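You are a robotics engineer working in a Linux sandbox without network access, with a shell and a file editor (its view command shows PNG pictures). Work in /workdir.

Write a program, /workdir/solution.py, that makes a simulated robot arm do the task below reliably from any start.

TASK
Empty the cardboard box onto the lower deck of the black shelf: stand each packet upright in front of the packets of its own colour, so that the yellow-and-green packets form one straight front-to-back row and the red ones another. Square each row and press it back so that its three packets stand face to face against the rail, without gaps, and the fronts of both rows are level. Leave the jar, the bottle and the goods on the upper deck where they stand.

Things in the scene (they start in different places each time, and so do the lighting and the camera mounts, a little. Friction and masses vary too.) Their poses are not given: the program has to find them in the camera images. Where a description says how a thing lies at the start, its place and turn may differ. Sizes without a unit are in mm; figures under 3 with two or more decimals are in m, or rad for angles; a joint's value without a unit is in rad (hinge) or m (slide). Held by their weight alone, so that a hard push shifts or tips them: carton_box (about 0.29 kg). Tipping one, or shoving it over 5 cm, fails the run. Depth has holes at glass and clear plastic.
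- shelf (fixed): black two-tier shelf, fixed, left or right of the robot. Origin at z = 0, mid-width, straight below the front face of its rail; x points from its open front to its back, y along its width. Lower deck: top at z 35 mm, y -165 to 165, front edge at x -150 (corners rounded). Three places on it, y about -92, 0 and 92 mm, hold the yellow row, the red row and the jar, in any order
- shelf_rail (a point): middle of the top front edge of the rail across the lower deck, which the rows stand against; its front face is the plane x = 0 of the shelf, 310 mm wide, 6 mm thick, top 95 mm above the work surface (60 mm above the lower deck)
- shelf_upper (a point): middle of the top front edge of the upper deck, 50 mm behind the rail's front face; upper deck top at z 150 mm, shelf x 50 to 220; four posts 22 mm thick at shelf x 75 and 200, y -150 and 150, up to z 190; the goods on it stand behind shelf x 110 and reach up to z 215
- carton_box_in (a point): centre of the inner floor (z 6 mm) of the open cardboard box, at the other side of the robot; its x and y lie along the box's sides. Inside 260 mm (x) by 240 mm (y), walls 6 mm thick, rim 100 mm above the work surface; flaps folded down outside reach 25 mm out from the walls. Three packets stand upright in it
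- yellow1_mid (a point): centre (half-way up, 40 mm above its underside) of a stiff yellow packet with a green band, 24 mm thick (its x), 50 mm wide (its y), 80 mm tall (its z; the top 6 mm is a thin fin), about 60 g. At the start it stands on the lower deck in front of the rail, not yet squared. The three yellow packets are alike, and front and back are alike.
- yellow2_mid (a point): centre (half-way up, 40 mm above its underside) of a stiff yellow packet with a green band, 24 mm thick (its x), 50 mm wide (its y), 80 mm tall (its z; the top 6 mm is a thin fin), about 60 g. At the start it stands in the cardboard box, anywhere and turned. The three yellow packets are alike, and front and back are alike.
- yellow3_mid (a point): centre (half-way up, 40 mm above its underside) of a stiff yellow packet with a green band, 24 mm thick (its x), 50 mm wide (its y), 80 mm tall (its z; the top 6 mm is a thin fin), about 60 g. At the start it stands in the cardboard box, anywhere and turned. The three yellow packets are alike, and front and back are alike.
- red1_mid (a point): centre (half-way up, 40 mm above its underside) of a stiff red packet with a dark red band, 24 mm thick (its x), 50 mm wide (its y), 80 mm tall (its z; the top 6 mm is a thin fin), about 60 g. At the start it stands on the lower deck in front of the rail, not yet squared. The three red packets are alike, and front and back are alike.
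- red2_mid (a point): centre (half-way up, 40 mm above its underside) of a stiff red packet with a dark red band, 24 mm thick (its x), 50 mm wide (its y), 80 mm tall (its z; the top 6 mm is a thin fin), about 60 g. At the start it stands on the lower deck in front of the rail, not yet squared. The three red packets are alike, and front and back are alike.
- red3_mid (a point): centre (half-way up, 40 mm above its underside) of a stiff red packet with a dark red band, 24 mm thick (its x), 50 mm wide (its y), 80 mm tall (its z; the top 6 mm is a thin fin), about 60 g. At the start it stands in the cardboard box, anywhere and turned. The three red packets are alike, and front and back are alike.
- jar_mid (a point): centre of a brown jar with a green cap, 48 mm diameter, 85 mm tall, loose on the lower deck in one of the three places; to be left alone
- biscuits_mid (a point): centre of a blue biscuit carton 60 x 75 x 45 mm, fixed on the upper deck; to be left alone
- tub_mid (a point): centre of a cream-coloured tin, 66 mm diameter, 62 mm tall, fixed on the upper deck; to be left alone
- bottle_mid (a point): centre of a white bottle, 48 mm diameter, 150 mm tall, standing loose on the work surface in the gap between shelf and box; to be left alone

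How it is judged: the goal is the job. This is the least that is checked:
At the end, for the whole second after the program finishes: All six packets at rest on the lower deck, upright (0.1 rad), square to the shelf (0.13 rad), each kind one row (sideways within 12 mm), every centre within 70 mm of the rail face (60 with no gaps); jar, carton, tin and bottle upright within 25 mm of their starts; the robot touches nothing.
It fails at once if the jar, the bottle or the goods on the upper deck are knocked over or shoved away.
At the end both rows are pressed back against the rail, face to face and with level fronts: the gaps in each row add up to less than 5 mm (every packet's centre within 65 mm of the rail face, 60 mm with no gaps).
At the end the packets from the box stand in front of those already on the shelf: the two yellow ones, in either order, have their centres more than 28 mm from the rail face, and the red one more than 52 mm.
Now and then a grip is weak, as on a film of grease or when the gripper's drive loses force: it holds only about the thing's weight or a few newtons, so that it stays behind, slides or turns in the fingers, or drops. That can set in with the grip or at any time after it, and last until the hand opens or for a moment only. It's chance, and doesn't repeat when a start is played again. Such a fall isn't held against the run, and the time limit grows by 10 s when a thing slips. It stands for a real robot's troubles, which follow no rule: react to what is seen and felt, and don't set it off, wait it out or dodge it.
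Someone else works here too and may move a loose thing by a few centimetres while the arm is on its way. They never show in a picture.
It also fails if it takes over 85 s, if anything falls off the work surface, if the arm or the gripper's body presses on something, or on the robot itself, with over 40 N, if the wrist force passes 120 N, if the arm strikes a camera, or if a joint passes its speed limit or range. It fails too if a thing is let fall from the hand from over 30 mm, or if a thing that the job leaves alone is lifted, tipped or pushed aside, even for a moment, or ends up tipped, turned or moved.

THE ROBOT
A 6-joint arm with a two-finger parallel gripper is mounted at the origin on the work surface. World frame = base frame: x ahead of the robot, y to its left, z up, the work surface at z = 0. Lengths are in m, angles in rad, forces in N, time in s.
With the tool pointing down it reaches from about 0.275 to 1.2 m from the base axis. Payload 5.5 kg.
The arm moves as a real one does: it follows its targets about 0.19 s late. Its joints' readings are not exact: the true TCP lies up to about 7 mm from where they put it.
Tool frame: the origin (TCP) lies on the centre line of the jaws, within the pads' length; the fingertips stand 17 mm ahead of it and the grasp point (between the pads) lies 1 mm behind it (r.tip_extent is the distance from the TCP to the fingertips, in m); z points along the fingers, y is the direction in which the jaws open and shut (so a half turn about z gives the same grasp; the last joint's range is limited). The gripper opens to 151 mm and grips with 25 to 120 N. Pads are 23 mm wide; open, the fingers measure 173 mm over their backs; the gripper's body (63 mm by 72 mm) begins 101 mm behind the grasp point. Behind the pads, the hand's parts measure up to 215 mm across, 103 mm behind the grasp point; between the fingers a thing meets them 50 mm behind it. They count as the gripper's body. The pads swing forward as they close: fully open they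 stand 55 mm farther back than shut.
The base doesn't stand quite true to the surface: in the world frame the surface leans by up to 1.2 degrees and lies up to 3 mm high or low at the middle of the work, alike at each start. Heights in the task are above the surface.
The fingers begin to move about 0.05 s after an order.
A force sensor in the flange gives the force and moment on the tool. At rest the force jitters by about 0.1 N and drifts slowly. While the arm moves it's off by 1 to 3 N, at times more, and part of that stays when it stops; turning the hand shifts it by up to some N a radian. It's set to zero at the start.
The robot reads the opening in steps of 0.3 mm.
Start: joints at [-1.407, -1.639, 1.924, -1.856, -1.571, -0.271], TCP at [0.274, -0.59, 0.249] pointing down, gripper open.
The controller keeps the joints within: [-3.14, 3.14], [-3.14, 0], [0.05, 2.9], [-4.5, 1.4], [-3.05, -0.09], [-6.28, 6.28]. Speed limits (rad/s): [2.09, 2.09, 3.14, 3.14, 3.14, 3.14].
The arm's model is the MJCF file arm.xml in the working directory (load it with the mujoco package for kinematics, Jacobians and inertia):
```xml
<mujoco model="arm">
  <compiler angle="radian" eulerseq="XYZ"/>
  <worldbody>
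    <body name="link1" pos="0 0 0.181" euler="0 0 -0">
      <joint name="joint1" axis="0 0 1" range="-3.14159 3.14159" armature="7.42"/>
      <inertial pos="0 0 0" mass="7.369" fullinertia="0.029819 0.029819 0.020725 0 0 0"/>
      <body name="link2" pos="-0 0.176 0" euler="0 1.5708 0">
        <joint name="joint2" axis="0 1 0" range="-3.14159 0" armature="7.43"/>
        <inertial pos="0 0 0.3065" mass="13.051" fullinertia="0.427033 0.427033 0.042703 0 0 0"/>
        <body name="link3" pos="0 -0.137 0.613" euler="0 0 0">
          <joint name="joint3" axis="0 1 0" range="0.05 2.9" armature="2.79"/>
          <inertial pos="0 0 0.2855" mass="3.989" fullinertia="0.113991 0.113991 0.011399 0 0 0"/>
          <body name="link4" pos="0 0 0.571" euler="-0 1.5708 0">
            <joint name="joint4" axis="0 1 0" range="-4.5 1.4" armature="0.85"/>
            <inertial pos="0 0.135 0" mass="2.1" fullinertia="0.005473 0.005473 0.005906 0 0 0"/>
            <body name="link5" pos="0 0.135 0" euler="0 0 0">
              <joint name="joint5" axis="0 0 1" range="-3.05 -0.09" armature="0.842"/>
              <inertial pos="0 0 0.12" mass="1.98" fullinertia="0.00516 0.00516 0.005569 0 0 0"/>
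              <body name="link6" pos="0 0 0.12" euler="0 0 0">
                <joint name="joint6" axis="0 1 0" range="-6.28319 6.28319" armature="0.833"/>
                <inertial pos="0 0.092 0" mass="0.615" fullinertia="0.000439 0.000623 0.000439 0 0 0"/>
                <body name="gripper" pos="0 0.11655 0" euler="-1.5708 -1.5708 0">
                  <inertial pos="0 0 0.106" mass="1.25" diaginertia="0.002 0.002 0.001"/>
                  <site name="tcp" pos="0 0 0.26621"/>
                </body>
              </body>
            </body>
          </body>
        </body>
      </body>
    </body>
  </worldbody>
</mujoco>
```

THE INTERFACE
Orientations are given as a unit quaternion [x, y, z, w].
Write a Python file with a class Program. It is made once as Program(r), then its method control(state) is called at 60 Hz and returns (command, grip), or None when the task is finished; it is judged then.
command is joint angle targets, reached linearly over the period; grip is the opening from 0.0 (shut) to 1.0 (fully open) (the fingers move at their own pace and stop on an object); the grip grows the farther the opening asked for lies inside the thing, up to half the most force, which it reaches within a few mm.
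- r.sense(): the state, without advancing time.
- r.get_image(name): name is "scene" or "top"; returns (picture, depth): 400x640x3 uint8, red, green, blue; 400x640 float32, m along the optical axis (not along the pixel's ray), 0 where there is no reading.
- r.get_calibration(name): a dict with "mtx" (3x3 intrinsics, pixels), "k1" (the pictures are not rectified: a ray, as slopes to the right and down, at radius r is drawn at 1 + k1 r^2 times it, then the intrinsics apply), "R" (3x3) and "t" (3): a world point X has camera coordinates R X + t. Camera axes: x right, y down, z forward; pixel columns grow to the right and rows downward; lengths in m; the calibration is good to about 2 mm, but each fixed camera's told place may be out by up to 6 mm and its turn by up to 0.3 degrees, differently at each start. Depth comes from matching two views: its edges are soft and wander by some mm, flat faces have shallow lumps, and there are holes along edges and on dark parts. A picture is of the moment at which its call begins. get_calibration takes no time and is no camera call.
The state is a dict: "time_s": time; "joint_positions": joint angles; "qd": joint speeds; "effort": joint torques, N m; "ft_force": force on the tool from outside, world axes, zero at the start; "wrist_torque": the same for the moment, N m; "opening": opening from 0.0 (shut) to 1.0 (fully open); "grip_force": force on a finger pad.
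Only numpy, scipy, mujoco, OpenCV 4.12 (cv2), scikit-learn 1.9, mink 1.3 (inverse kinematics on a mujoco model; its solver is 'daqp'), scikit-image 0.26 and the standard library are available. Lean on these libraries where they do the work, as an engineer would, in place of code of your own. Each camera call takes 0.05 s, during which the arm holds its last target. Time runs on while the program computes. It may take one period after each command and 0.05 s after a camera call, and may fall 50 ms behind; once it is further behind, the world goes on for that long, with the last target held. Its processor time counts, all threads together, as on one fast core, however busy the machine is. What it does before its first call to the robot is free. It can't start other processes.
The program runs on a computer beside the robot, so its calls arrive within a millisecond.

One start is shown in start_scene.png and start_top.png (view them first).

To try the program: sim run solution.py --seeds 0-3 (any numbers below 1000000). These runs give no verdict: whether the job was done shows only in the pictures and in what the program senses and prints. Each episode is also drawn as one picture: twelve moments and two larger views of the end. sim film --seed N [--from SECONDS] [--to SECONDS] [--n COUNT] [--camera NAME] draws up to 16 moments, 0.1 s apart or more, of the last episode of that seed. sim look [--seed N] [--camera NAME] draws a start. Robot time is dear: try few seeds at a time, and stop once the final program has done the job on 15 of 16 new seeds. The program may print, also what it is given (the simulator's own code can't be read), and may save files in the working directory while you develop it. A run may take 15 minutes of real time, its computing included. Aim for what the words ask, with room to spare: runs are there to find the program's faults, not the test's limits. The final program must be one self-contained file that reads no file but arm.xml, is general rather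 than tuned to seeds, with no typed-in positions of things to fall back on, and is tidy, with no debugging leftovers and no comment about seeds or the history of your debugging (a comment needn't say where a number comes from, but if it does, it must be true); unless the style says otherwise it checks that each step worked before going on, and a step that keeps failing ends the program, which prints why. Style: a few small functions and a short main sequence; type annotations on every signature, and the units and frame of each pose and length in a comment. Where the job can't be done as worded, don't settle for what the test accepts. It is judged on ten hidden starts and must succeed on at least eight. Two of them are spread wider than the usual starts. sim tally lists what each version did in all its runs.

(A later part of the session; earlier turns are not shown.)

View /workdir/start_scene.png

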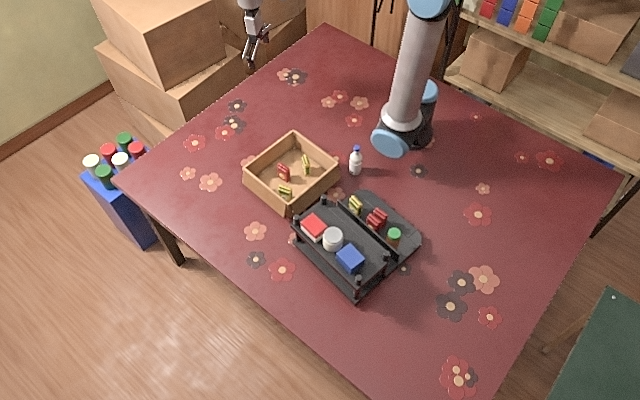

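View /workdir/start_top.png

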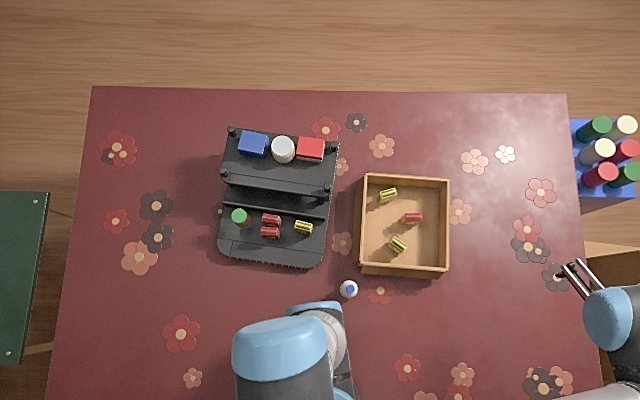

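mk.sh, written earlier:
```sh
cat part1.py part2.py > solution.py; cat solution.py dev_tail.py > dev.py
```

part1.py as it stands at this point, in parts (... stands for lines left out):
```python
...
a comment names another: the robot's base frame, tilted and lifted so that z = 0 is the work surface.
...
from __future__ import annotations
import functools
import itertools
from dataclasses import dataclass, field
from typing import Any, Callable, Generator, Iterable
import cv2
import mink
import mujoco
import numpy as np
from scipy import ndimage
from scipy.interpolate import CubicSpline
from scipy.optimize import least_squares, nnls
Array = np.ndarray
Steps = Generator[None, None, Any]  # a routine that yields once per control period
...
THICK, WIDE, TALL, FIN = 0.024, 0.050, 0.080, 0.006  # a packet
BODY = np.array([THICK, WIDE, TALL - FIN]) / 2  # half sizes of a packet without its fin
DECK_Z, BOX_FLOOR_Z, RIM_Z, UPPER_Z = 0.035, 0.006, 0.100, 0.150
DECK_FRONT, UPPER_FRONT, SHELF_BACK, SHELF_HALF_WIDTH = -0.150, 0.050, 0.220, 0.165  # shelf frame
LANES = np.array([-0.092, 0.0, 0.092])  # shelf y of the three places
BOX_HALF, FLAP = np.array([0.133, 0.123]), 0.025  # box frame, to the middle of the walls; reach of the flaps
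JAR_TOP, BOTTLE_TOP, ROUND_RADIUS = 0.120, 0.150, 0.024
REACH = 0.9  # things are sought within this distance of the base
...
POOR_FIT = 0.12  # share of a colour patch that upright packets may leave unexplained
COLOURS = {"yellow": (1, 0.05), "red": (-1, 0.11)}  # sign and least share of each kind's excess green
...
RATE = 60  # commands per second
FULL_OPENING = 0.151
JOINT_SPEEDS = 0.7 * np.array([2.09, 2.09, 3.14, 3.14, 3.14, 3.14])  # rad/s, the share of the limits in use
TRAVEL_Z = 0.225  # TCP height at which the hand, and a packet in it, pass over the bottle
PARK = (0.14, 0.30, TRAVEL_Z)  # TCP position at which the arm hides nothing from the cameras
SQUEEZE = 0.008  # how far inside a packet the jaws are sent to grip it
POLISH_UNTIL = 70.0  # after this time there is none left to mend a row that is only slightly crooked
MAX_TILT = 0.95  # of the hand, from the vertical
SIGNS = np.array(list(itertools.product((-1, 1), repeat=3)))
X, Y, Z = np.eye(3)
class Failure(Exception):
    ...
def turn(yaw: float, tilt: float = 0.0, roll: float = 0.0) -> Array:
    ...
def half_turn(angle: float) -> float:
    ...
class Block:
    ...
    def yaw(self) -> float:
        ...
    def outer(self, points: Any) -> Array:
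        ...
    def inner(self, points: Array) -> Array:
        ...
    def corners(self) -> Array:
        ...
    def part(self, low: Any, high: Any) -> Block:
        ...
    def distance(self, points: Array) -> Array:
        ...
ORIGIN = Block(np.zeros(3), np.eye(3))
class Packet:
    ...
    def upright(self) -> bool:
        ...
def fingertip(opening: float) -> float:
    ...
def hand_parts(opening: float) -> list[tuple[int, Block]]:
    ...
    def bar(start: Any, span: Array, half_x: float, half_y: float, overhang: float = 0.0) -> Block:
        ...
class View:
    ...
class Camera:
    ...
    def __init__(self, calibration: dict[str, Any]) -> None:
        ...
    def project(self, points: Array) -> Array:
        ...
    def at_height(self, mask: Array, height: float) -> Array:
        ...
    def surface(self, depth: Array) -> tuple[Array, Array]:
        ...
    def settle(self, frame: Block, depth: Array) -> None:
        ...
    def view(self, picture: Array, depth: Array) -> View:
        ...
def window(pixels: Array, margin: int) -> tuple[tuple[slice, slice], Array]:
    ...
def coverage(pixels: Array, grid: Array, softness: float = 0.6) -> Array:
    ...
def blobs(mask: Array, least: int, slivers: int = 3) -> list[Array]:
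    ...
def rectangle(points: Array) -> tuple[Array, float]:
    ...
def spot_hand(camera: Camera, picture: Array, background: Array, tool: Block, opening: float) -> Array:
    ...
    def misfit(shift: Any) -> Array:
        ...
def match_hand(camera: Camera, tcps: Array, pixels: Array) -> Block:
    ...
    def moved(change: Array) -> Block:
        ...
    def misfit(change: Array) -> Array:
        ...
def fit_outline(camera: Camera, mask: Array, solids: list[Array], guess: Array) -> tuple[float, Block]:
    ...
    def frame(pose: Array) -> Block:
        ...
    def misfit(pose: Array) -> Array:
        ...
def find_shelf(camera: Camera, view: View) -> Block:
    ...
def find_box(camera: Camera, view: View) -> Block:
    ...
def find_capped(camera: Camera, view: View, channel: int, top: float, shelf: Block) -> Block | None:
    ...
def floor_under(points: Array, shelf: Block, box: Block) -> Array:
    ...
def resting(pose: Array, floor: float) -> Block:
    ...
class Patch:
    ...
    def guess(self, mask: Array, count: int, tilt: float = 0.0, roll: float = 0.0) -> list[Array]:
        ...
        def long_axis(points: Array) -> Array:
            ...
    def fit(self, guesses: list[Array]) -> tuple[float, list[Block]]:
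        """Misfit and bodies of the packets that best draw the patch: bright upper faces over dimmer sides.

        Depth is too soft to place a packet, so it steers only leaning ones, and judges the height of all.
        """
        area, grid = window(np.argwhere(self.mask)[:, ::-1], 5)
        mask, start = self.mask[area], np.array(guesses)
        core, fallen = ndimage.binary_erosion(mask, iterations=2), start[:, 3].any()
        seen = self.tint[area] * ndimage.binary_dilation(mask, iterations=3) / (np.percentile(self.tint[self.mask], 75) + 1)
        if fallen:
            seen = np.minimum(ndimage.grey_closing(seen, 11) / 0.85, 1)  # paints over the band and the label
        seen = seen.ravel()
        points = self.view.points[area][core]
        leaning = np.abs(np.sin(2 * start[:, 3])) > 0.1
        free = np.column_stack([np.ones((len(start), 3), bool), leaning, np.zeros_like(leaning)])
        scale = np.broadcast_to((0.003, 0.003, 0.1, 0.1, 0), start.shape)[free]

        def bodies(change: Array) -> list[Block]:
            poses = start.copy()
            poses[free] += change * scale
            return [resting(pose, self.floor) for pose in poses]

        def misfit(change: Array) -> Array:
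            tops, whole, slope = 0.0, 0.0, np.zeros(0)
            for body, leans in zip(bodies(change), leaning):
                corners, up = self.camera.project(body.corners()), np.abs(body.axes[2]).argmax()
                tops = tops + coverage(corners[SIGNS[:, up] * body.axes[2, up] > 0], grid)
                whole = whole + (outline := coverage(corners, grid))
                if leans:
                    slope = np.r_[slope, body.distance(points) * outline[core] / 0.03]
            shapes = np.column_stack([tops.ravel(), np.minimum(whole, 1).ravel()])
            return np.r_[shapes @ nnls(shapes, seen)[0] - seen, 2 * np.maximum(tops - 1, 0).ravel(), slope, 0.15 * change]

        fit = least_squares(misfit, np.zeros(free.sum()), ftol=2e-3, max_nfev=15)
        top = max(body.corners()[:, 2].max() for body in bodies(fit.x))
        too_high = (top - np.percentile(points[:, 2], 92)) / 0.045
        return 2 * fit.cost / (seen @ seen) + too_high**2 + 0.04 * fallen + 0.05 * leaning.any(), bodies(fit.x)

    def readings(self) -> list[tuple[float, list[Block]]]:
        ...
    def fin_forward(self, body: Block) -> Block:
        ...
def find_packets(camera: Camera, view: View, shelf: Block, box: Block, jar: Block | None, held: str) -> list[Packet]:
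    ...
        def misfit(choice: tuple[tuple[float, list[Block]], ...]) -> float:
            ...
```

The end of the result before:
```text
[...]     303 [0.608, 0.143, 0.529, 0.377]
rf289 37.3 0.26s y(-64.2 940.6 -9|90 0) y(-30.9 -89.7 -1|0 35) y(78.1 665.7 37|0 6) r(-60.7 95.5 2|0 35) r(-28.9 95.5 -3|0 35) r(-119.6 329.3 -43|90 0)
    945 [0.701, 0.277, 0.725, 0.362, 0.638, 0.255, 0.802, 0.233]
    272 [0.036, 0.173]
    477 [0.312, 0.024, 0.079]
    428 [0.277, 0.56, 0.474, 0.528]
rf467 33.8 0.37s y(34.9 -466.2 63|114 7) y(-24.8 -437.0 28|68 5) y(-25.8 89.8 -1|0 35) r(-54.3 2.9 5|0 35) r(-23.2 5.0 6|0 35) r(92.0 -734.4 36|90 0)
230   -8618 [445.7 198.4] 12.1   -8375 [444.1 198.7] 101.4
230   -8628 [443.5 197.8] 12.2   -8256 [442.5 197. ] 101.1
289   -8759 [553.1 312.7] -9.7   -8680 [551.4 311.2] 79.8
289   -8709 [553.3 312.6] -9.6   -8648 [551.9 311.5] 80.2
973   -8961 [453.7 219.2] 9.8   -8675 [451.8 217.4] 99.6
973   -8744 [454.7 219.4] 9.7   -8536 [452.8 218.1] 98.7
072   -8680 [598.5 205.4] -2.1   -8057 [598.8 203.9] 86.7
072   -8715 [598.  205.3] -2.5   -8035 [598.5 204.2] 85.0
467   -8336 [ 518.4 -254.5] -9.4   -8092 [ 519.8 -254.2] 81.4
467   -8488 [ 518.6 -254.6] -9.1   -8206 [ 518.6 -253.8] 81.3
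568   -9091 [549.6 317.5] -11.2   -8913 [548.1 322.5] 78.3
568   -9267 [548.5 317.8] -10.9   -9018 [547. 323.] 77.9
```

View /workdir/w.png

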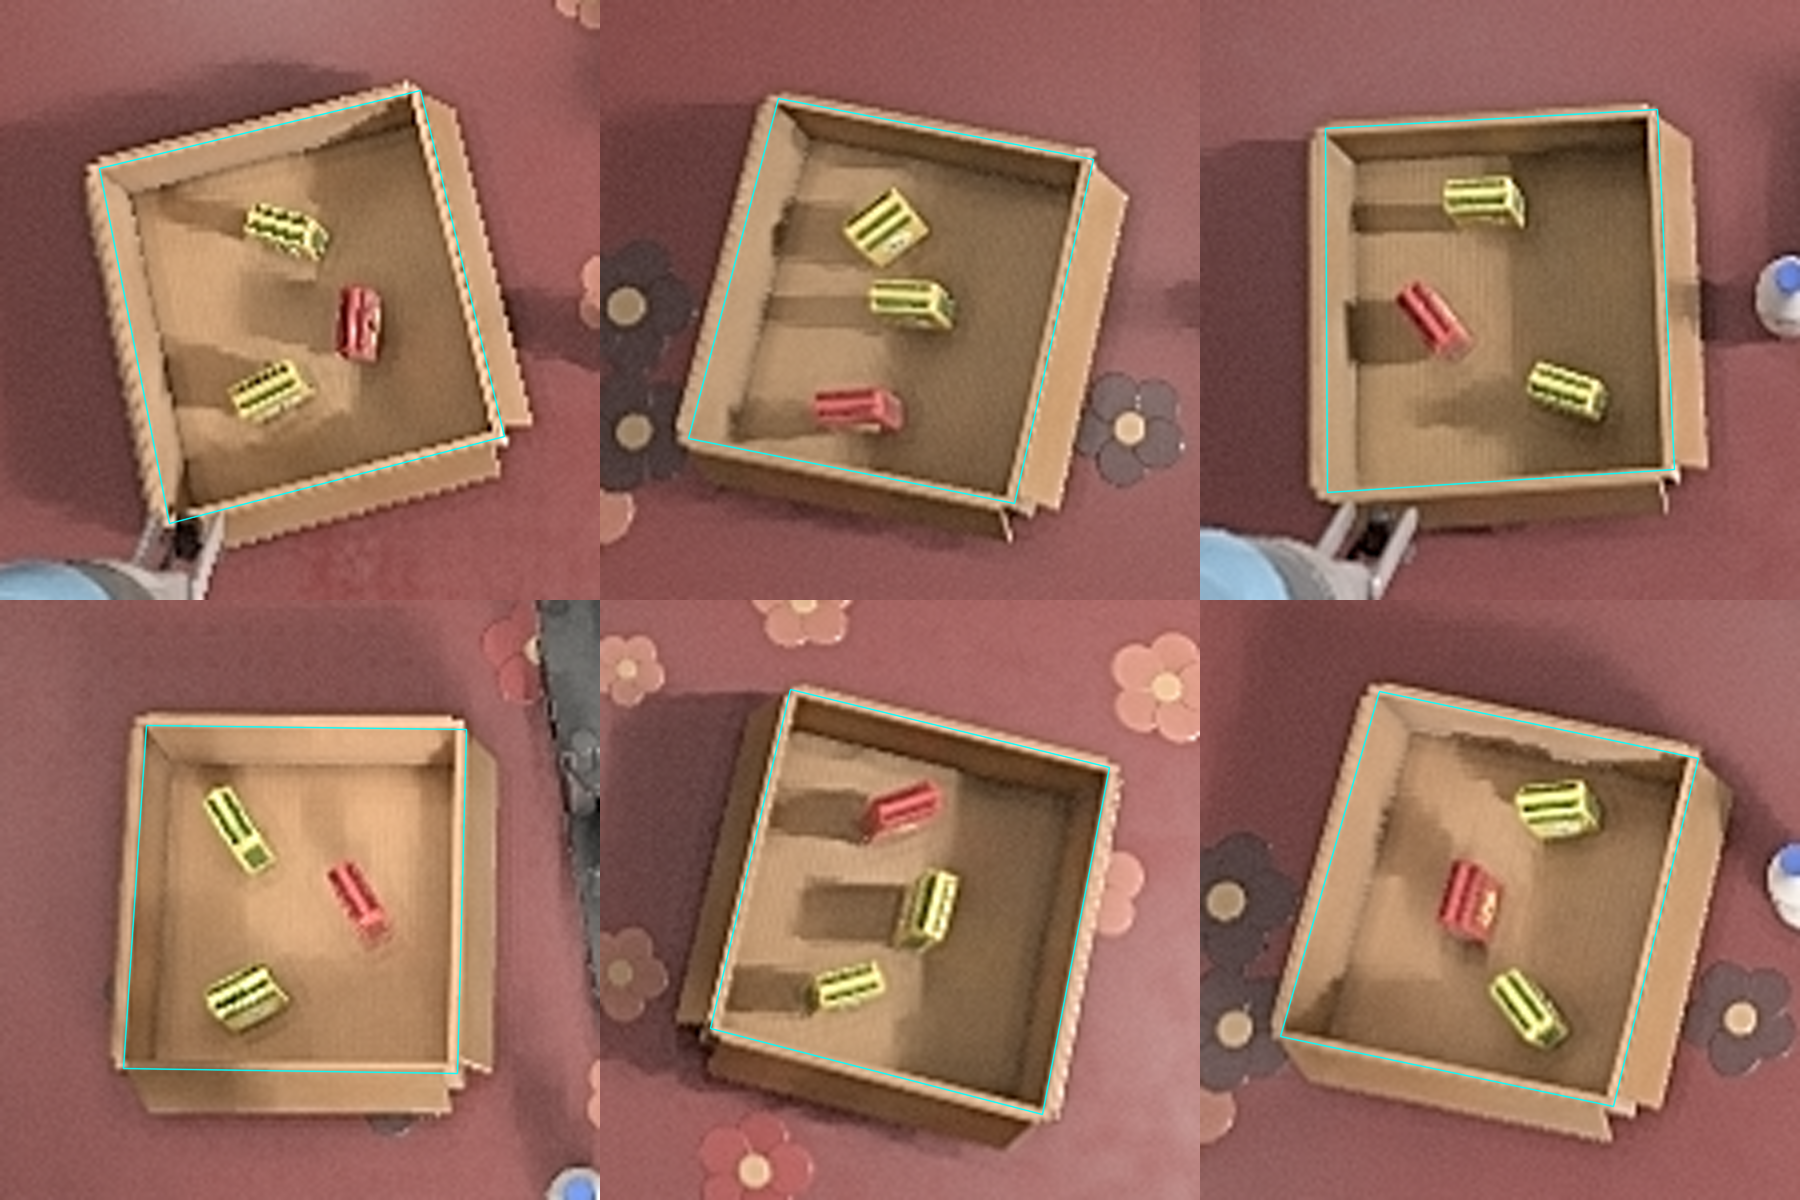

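```bash
cd /workdir; sed -i 's/grey_closing(seen, 11)/grey_closing(seen, 11, mode="constant")/; s/window(np.argwhere(self.mask)\[:, ::-1\], 5)/window(np.argwhere(self.mask)[:, ::-1], 7)/' part1.py; sh mk.sh; export OMP_NUM_THREADS=1; python tf.py r230:2,5 rf072:-1 rf441:-1 rf289:-1 rf467:-1 | cut -c1-170
```

View /workdir/v.png

```bash
cd /workdir; sleep 5; sh mk.sh; (sim run dev.py --seeds 8-9; sim run dev.py --seeds 12-17) > o.txt; cut -c1-175 o.txt | grep -v 'plan\|drawn\|printed'
```

```text
    342 [0.08, 0.43, 0.391, 0.333]
    245 [0.032, 0.193]
    155 [0.043, 0.318]
    486 [0.193, 0.027, 0.105]
    134 [0.038]
r230 35.6 0.25s y(-102.5 -246.2 -15|90 0) y(-23.2 5.6 -10|0 35) y(-43.5 583.8 21|0 6) r(-59.6 -87.0 1|0 35) r(-26.8 -91.3 -5|0 35) r(0.1 515.5 80|0 6)
    350 [0.078, 0.431, 0.437, 0.512]
    250 [0.034, 0.2]
    154 [0.041, 0.284]
    482 [0.192, 0.027, 0.106]
    134 [0.035]
r230 73.5 0.24s y(-94.1 -250.7 -7|90 0) y(-23.2 5.6 -10|0 35) y(-43.5 583.7 22|0 6) r(-59.6 -87.1 1|0 35) r(-26.9 -91.3 -5|0 35) r(-0.0 515.5 80|0 6)
    480 [0.066, 0.529, 0.452, 0.411]
    401 [0.109, 0.634, 0.46, 0.499]
    352 [0.053, 0.081, 0.226]
    461 [0.424, 0.049, 0.067]
    425 [0.077, 0.587, 0.592, 0.315]
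rf072 46.4 0.32s y(81.8 441.4 -75|90 6) y(-263.3 -46.2 22|90 0) y(-33.4 -92.2 -2|0 35) r(-59.9 0.0 3|0 35) r(-22.4 -3.4 -4|0 35) r(-164.8 660.4 -72|90 0)
    428 [0.066, 0.588, 0.124, 0.561]
    254 [0.048, 0.193]
    181 [0.574, 0.072, 0.354, 0.373]
    452 [0.069, 0.618, 0.392, 0.512]
    442 [0.356, 0.019, 0.071]
rf441 34.5 0.29s y(85.1 -481.5 -15|90 6) y(-25.4 -1.2 -3|0 35) y(35.9 -757.8 -54|90 0) r(9.2 -557.1 78|90 6) r(-59.1 -92.3 3|0 35) r(-26.0 -91.8 7|0 35)
    356 [0.086, 0.462, 0.392, 0.581]
    250 [0.027, 0.17]
    214 [0.052, 0.096]
    447 [0.303, 0.017, 0.069]
    303 [0.715, 0.085, 0.659, 0.488]
rf289 37.3 0.25s y(-61.2 938.3 2|90 0) y(-30.9 -89.7 -1|0 35) y(78.1 665.7 37|0 6) r(-60.7 95.5 2|0 35) r(-28.9 95.5 -3|0 35) r(-120.0 329.1 -44|90 0)
    945 [0.676, 0.239, 0.709, 0.329, 0.615, 0.228, 0.796, 0.221]
    272 [0.036, 0.173]
    477 [0.312, 0.024, 0.079]
    428 [0.133, 0.379, 0.326, 0.494]
rf467 33.8 0.40s y(34.2 -465.9 63|116 7) y(-24.5 -437.0 26|68 5) y(-25.8 89.8 -1|0 35) r(-54.3 2.9 5|0 35) r(-23.2 5.0 6|0 35) r(93.3 -733.2 26|90 0)
```

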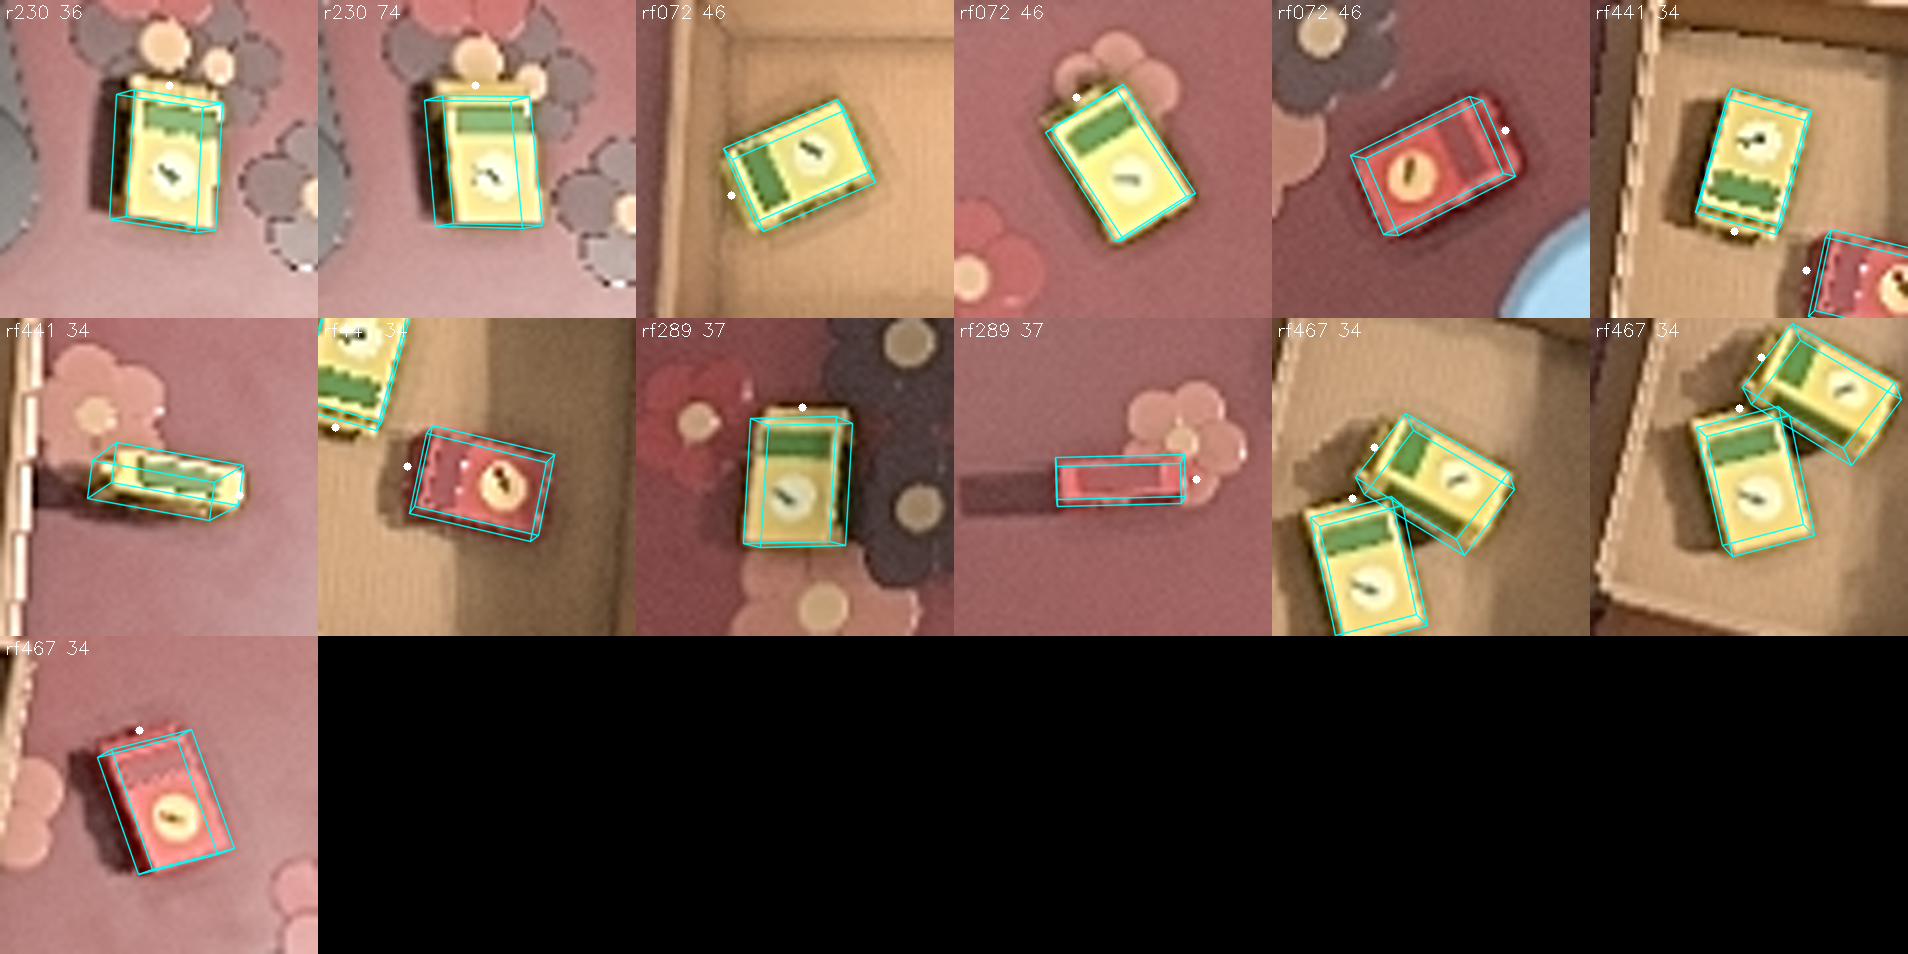

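```text
seed 8: ran (57.75 s, 1.5 s of it while the program computed)
  peaks (forces smoothed over 0.04 s; joint_speed as a share of its limit): {'wrist_N': 30.18, 'joint_speed': 0.68}
    id 647
    9.0 cal [-0.3  5.5 -0.8] dz -0.1 shelf [441.9 313.6] 5.0
    9.8 yS(-27.6 -93.7 -4) yw(530.1 -305.8 65) yw(453.0 -311.5 -11) rS(-65.2 94.7 -8) rS(-27.9 94.2 -1) rw(388.0 -327.0 -29) | [412 314] [364  -9] [ 469 -315]
    14.6   picked gap 48.4 F 63 True
    19.3   put [-63.2 -93.7  91. ] dz 1.1 gap 49.5 F 27
    20.8 yS(-61.3 -95.5 -3) yS(-27.9 -93.8 -5) yw(452.9 -311.6 -11) rS(-65.2 94.6 -8) rS(-27.8 94.2 -2) rw(388.1 -327.0 -29) | [413 314] [364 -10] [ 469 -315]
    25.6   picked gap 48.4 F 63 True
    30.6   put [-96.6 -94.7  91. ] dz 0.5 gap 49.8 F 15
    32.0 yS(-96.2 -96.1 1) yS(-61.9 -94.6 -2) yS(-27.8 -93.5 -5) rS(-65.2 94.4 -8) rS(-27.8 94.2 -2) rw(388.2 -327.1 -28) | [413 313] [364 -10] [ 470 -315]
    36.9   picked gap 48.4 F 63 True
    43.0   put [-102.5   94.3   91. ] dz 1.9 gap 49.5 F 27
    44.5 yS(-96.1 -96.2 0) yS(-61.8 -94.8 -2) yS(-27.8 -93.6 -5) rS(-100.7 95.1 1) rS(-65.4 94.7 -8) rS(-27.7 94.3 -2) | [411 313] [364 -10] [ 469 -315]
    press -71.47210566052371
    press -71.93130967572024
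    56.1 yS(-58.2 -94.8 -0) yS(-34.3 -95.5 -0) yS(-10.3 -93.3 0) rS(-58.7 95.8 -1) rS(-34.7 95.3 -1) rS(-10.3 92.9 -3) | [412 314] [364 -10] [ 469 -315]
    Done: both rows stand square against the rail.
    end 56.1
seed 9: stopped at 50.15 s: the arm or the gripper's body pressed on something with over 40 N (50.15 s, 1.18 s of it while the program computed)
  peaks (forces smoothed over 0.04 s; joint_speed as a share of its limit): {'wrist_N': 45.61, 'joint_speed': 0.69}
    id 230
    7.8 cal [-7.3 -0.3  1.1] dz -0.6 shelf [ 469.5 -354.6] 4.4
    9.8 yS(-23.0 5.7 -10) yw(503.1 213.4 -19) yw(381.1 224.1 26) rS(-59.6 -87.1 1) rS(-26.6 -91.4 -5) rw(429.7 159.4 84) | [ 435 -262] [405 -65] [444 198]
    13.8   picked gap 48.4 F 63 True
    19.2   put [-61.1   5.7  91. ] dz 1.4 gap 49.5 F 27
    22.1 yS(-61.5 7.6 -2) yS(-23.1 5.4 -11) yw(381.1 224.0 26) rS(-59.5 -87.3 2) rS(-26.6 -91.0 -5) rw(429.8 159.4 84) | [ 434 -262] [403 -65] [443 198]
    25.5   picked gap 48.4 F 63 True
    30.9   put [-96.3   6.5  91. ] dz 1.5 gap 49.5 F 27
    33.8 yS(-93.5 7.0 -1) yS(-61.7 7.6 -3) yS(-23.1 5.4 -11) rS(-59.5 -87.3 1) rS(-26.6 -91.2 -5) rw(429.8 159.5 84) | [ 435 -263] [403 -64] [443 198]
    38.0   picked gap 48.4 F 62 True
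    43.9   put [-94.1 -89.2  91. ] dz 1.9 gap 49.5 F 27
    47.0 yS(-93.8 7.0 -2) yS(-61.6 8.0 -2) yS(-23.1 5.4 -11) rS(-92.2 -88.2 -1) rS(-59.7 -87.4 0) rS(-26.6 -91.3 -6) | [ 433 -262] [403 -65] [444 198]
2 run
seed 12: ran (79.06 s, 1.94 s of it while the program computed)
  peaks (forces smoothed over 0.04 s; joint_speed as a share of its limit): {'wrist_N': 26.08, 'joint_speed': 0.69}
    id 568
    7.7 cal [-0.4 -0.9  2.9] dz -1.6 shelf [ 602.9 -158.4] -4.9
    9.2 yS(-22.6 -98.1 -7) yw(624.8 284.2 5) yw(469.7 297.5 -52) rS(-62.1 0.4 -2) rS(-30.4 -2.2 -1) rw(551.8 347.6 81) | [586 -68] [565  92] [548 318]
    13.0   picked gap 48.8 F 62 True
    18.0   put [-59.5 -98.1  91. ] dz 0.6 gap 49.8 F 31
    20.7 yS(-59.4 -97.1 6) yS(-22.0 -98.1 -8) yw(469.8 297.7 -52) rS(-61.9 0.2 -3) rS(-30.2 -2.4 -1) rw(551.8 347.5 81) | [587 -67] [566  92] [548 318]
    25.4   picked gap 48.4 F 63 True
    30.3   put [-96.  -97.6  91. ] dz 0.5 gap 49.5 F 29
    32.9 yS(-96.8 -97.3 2) yS(-58.6 -97.8 1) yS(-22.2 -98.1 -9) rS(-61.8 0.1 -3) rS(-30.3 -2.5 -1) rw(552.0 347.4 82) | [586 -69] [565  92] [548 318]
    36.9   picked gap 48.8 F 62 True
    41.6   put [-97.1  -1.2  91. ] dz 0.3 gap 49.8 F 29
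    44.1 yS(-96.8 -98.2 3) yS(-58.7 -97.9 1) yS(-22.2 -98.1 -9) rS(-97.0 -0.2 1) rS(-62.2 0.2 -3) rS(-30.4 -2.4 -1) | [587 -69] [566  92] [548 318]
    press -69.8299835585492
    press -70.26436735118185
    59.3 yS(-64.1 -95.6 0) yS(-38.5 -97.6 -0) yS(-11.3 -96.9 1) rS(-60.5 0.4 2) rS(-35.3 0.3 3) rS(-11.0 -2.6 1) | [587 -68] [564  94] [548 318]
    press -69.78725876617604
    68.3 yS(-64.2 -95.9 1) yS(-38.4 -97.5 -0) yS(-11.2 -96.7 0) rS(-60.6 0.5 2) rS(-35.4 0.3 3) rS(-11.1 -2.5 2) | [585 -69] [565  90] [548 318]
    press -69.79317070168572
    77.4 yS(-64.0 -96.0 1) yS(-38.5 -97.4 -0) yS(-11.3 -96.6 0) rS(-60.5 0.4 2) rS(-35.4 0.4 3) rS(-11.0 -2.6 2) | [587 -68] [563  92] [549 318]
    Done: both rows stand square against the rail.
    end 77.4
seed 13: ran (62.98 s, 1.37 s of it while the program computed)
  peaks (forces smoothed over 0.04 s; joint_speed as a share of its limit): {'wrist_N': 27.68, 'joint_speed': 0.68}
    id 502
    8.1 cal [-4.1 -0.3  0.4] dz -1.6 shelf [ 532.4 -233. ] 3.2
    9.9 yS(-27.7 -3.2 -8) yw(564.9 185.1 -21) yw(411.1 227.6 -40) rS(-61.7 -87.3 0) rS(-26.3 -91.7 -5) rw(479.5 203.9 43) | [ 502 -143] [403 -10] [489 239]
    13.9   picked gap 48.4 F 63 True
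    19.0   put [-64.8  -3.2  91. ] dz 0.2 gap 49.5 F 29
    21.6 yS(-65.1 -3.6 1) yS(-28.0 -3.4 -9) yw(411.0 227.5 -40) rS(-61.7 -87.7 0) rS(-26.4 -91.6 -5) rw(479.7 203.9 43) | [ 502 -143] [404 -10] [488 239]
    25.1   picked gap 48.4 F 63 True
    30.7   put [-99.5  -3.5  91. ] dz -0.0 gap 49.5 F 28
    33.4 yS(-99.2 -4.9 -1) yS(-65.4 -3.6 -0) yS(-28.0 -3.5 -9) rS(-61.7 -87.7 0) rS(-26.4 -91.7 -5) rw(479.7 204.0 43) | [ 502 -144] [404 -10] [489 239]
    37.0   picked gap 48.8 F 62 True
    42.4   put [-95.9 -89.7  91. ] dz 0.2 gap 49.8 F 24
    45.2 yS(-99.3 -5.0 -2) yS(-65.4 -3.5 -1) yS(-28.0 -3.4 -9) rS(-93.5 -90.8 -0) rS(-61.8 -87.9 -1) rS(-26.5 -91.7 -5) | [ 502 -145] [405 -10] [489 239]
    press -71.37705109426173
    press -72.25978677543215
    61.3 yS(-60.5 -3.9 -0) yS(-36.3 -3.1 -0) yS(-11.8 -2.4 2) rS(-59.2 -90.7 1) rS(-34.7 -87.3 0) rS(-10.2 -91.4 -0) | [ 502 -144] [403 -10] [489 239]
    Done: both rows stand square against the rail.
    end 61.3
seed 14: ran (61.06 s, 1.38 s of it while the program computed)
  peaks (forces smoothed over 0.04 s; joint_speed as a share of its limit): {'wrist_N': 27.66, 'joint_speed': 0.68}
    id 681
    8.2 cal [ 2.5 -2.2  0. ] dz -1.0 shelf [ 498.3 -145.6] 6.0
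    9.8 yw(562.5 326.8 2) yS(-28.2 -90.9 4) yw(422.2 309.2 -4) rS(-62.9 96.9 0) rS(-30.1 94.3 -3) rw(471.1 370.0 14) | [ 473 -149] [389  95] [473 321]
    13.4   picked gap 48.4 F 63 True
    19.1   put [-64.  -90.9  91. ] dz 1.2 gap 49.5 F 29
    21.8 yS(-64.0 -90.7 2) yS(-28.4 -91.3 3) yw(422.1 309.0 -4) rS(-63.0 96.9 0) rS(-30.1 94.3 -3) rw(471.2 370.0 14) | [ 473 -149] [391  96] [473 321]
    25.2   picked gap 48.4 F 63 True
    30.8   put [-98.7 -91.   91. ] dz 1.5 gap 49.5 F 27
    33.4 yS(-99.0 -91.5 -1) yS(-64.5 -90.5 1) yS(-28.4 -91.2 3) rS(-63.0 96.9 -0) rS(-30.2 94.3 -3) rw(471.4 369.8 13) | [ 473 -149] [391  94] [473 321]
    37.0   picked gap 48.4 F 63 True
    41.7   put [-97.1  95.6  91. ] dz 4.3 gap 49.1 F 36
    43.9 yS(-99.0 -91.5 -1) yS(-64.6 -90.4 1) yS(-28.4 -91.2 3) rS(-96.5 94.4 -1) rS(-63.5 96.8 -0) rS(-30.2 94.2 -3) | [ 474 -147] [392  94] [473 321]
    press -72.26287767078418
    press -72.91797809844645
    59.4 yS(-61.8 -91.1 0) yS(-37.4 -91.1 -0) yS(-13.1 -91.6 0) rS(-61.6 94.6 -1) rS(-37.2 96.7 -0) rS(-12.7 95.0 1) | [ 474 -149] [392  93] [473 321]
    Done: both rows stand square against the rail.
    end 59.4
seed 15: ran (57.29 s, 1.39 s of it while the program computed)
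  peaks (forces smoothed over 0.04 s; joint_speed as a share of its limit): {'wrist_N': 20.93, 'joint_speed': 0.67}
    id 133
    7.5 cal [ 0.2 -0.1  1.5] dz -1.2 shelf [551.3 392.8] -6.9
    8.4 yS(-20.4 -91.5 0) yw(596.7 -267.2 -26) yw(536.3 -214.1 -72) rS(-52.9 -4.4 2) rS(-20.3 -4.4 -1) rw(445.8 -293.9 -42) | [531 485] [485   4] [ 524 -261]
    13.1   picked gap 48.8 F 63 True
    18.5   put [-54.5 -91.5  91. ] dz -1.5 gap 49.8 F 17
    20.1 yS(-53.1 -92.3 0) yS(-20.6 -91.5 1) yw(536.2 -214.0 -72) rS(-53.2 -4.6 2) rS(-20.3 -3.8 1) rw(445.9 -293.8 -43) | [531 485] [484   5] [ 524 -260]
    24.7   picked gap 48.8 F 63 True
    30.0   put [-87.2 -91.9  91. ] dz -1.2 gap 49.8 F 17
    31.6 yS(-87.3 -92.3 -1) yS(-53.6 -92.3 -1) yS(-20.5 -91.2 1) rS(-53.1 -4.2 3) rS(-20.3 -4.0 1) rw(445.9 -293.9 -43) | [530 485] [485   4] [ 524 -260]
    36.3   picked gap 48.8 F 63 True
    42.4   put [-88.2  -4.1  91. ] dz -1.0 gap 49.8 F 17
    44.1 yS(-87.3 -92.8 -1) yS(-53.6 -92.4 -0) yS(-20.6 -91.4 1) rS(-85.8 -4.1 1) rS(-53.8 -4.1 2) rS(-20.4 -3.6 1) | [531 484] [485   5] [ 524 -260]
    press -69.44084372927806
    press -69.397229023721
    55.6 yS(-58.3 -92.7 -0) yS(-34.4 -92.3 -0) yS(-10.5 -92.1 -1) rS(-58.0 -5.1 0) rS(-34.1 -4.7 0) rS(-9.7 -4.2 1) | [531 485] [484   4] [ 524 -260]
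    Done: both rows stand square against the rail.
    end 55.6
seed 16: ran (63.5 s, 1.33 s of it while the program computed)
  peaks (forces smoothed over 0.04 s; joint_speed as a share of its limit): {'wrist_N': 23.21, 'joint_speed': 0.68}
    id 872
    7.9 cal [3.6 8.  0.7] dz -1.8 shelf [ 491.2 -273.3] -2.7
    9.7 yS(-36.5 88.7 -6) yw(570.6 213.1 41) yw(410.8 294.9 54) rS(-59.4 -97.9 -3) rS(-23.4 -97.0 -2) rw(530.3 321.9 -85) | [ 467 -268] [364  -9] [494 245]
    13.3   picked gap 48.8 F 63 True
    18.1   put [-73.   88.7  91. ] dz -0.4 gap 49.8 F 26
    20.6 yS(-71.4 88.1 2) yS(-36.4 88.5 -7) yw(410.7 294.9 54) rS(-59.3 -97.9 -3) rS(-23.4 -96.9 -1) rw(530.4 321.9 -85) | [ 465 -269] [364 -10] [494 246]
    24.2   picked gap 49.8 F 62 True
    29.1   put [-106.4   88.3   91. ] dz -0.0 gap 50.5 F 35
    31.6 yS(-105.5 88.1 7) yS(-71.8 88.2 1) yS(-36.5 88.4 -8) rS(-59.3 -97.9 -3) rS(-23.3 -96.9 -2) rw(530.3 321.9 -85) | [ 465 -270] [364 -10] [494 245]
    35.8   picked gap 48.8 F 63 True
    41.5   put [-94.5 -97.4  91. ] dz -0.4 gap 49.8 F 16
    44.4 yS(-105.5 88.1 7) yS(-71.8 88.2 1) yS(-36.5 88.4 -7) rS(-95.1 -96.9 -2) rS(-59.7 -98.0 -3) rS(-23.4 -97.0 -2) | [ 466 -269] [363 -10] [493 246]
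    press -71.31946800621563
    press -73.5516618805756
    61.9 yS(-63.3 87.5 -0) yS(-39.0 88.4 0) yS(-14.3 89.0 3) rS(-59.6 -97.0 -2) rS(-35.7 -98.0 -2) rS(-11.2 -97.1 -1) | [ 466 -269] [364 -10] [493 246]
    Done: both rows stand square against the rail.
    end 61.9
seed 17: ran (57.48 s, 1.43 s of it while the program computed)
  peaks (forces smoothed over 0.04 s; joint_speed as a share of its limit): {'wrist_N': 24.55, 'joint_speed': 0.68}
    id 329
    7.3 cal [ 6.5 -3.5  4.3] dz -0.9 shelf [567.3 254.9] -3.7
    8.3 yS(-30.3 -3.6 -1) yw(631.9 -307.5 27) yw(558.5 -279.4 -34) rS(-64.5 91.6 -2) rS(-28.3 94.6 4) rw(492.9 -361.0 -48) | [538 164] [409   2] [ 562 -289]
    13.0   picked gap 48.8 F 63 True
    18.0   put [-64.8  -3.6  91. ] dz -0.2 gap 49.8 F 33
    19.6 yS(-62.7 -4.6 4) yS(-31.0 -3.2 1) yw(558.2 -279.7 -34) rS(-64.5 91.7 -3) rS(-28.4 94.3 3) rw(493.0 -361.1 -48) | [540 165] [408   2] [ 562 -289]
    24.4   picked gap 48.4 F 63 True
    29.9   put [-98.5  -3.9  91. ] dz -0.2 gap 49.5 F 29
    31.5 yS(-97.9 -5.5 -2) yS(-64.7 -4.2 4) yS(-30.8 -2.5 1) rS(-64.6 91.5 -3) rS(-28.2 94.5 4) rw(493.0 -361.1 -49) | [539 165] [408   2] [ 562 -289]
    36.4   picked gap 48.8 F 63 True
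    42.5   put [-99.7  93.   91. ] dz 6.0 gap 49.1 F 34
    44.1 yS(-98.0 -5.6 -2) yS(-64.8 -4.4 4) yS(-30.7 -2.6 1) rS(-96.3 93.3 1) rS(-65.0 91.9 -2) rS(-28.3 94.9 4) | [540 165] [409   3] [ 561 -289]
    press -71.5381456659375
    press -71.76029068203863
    55.8 yS(-57.8 -5.5 0) yS(-33.9 -6.1 0) yS(-10.0 -3.1 0) rS(-58.5 92.8 2) rS(-34.4 91.9 2) rS(-10.2 94.0 2) | [540 165] [408   2] [ 561 -289]
    Done: both rows stand square against the rail.
    end 55.8
6 run
```

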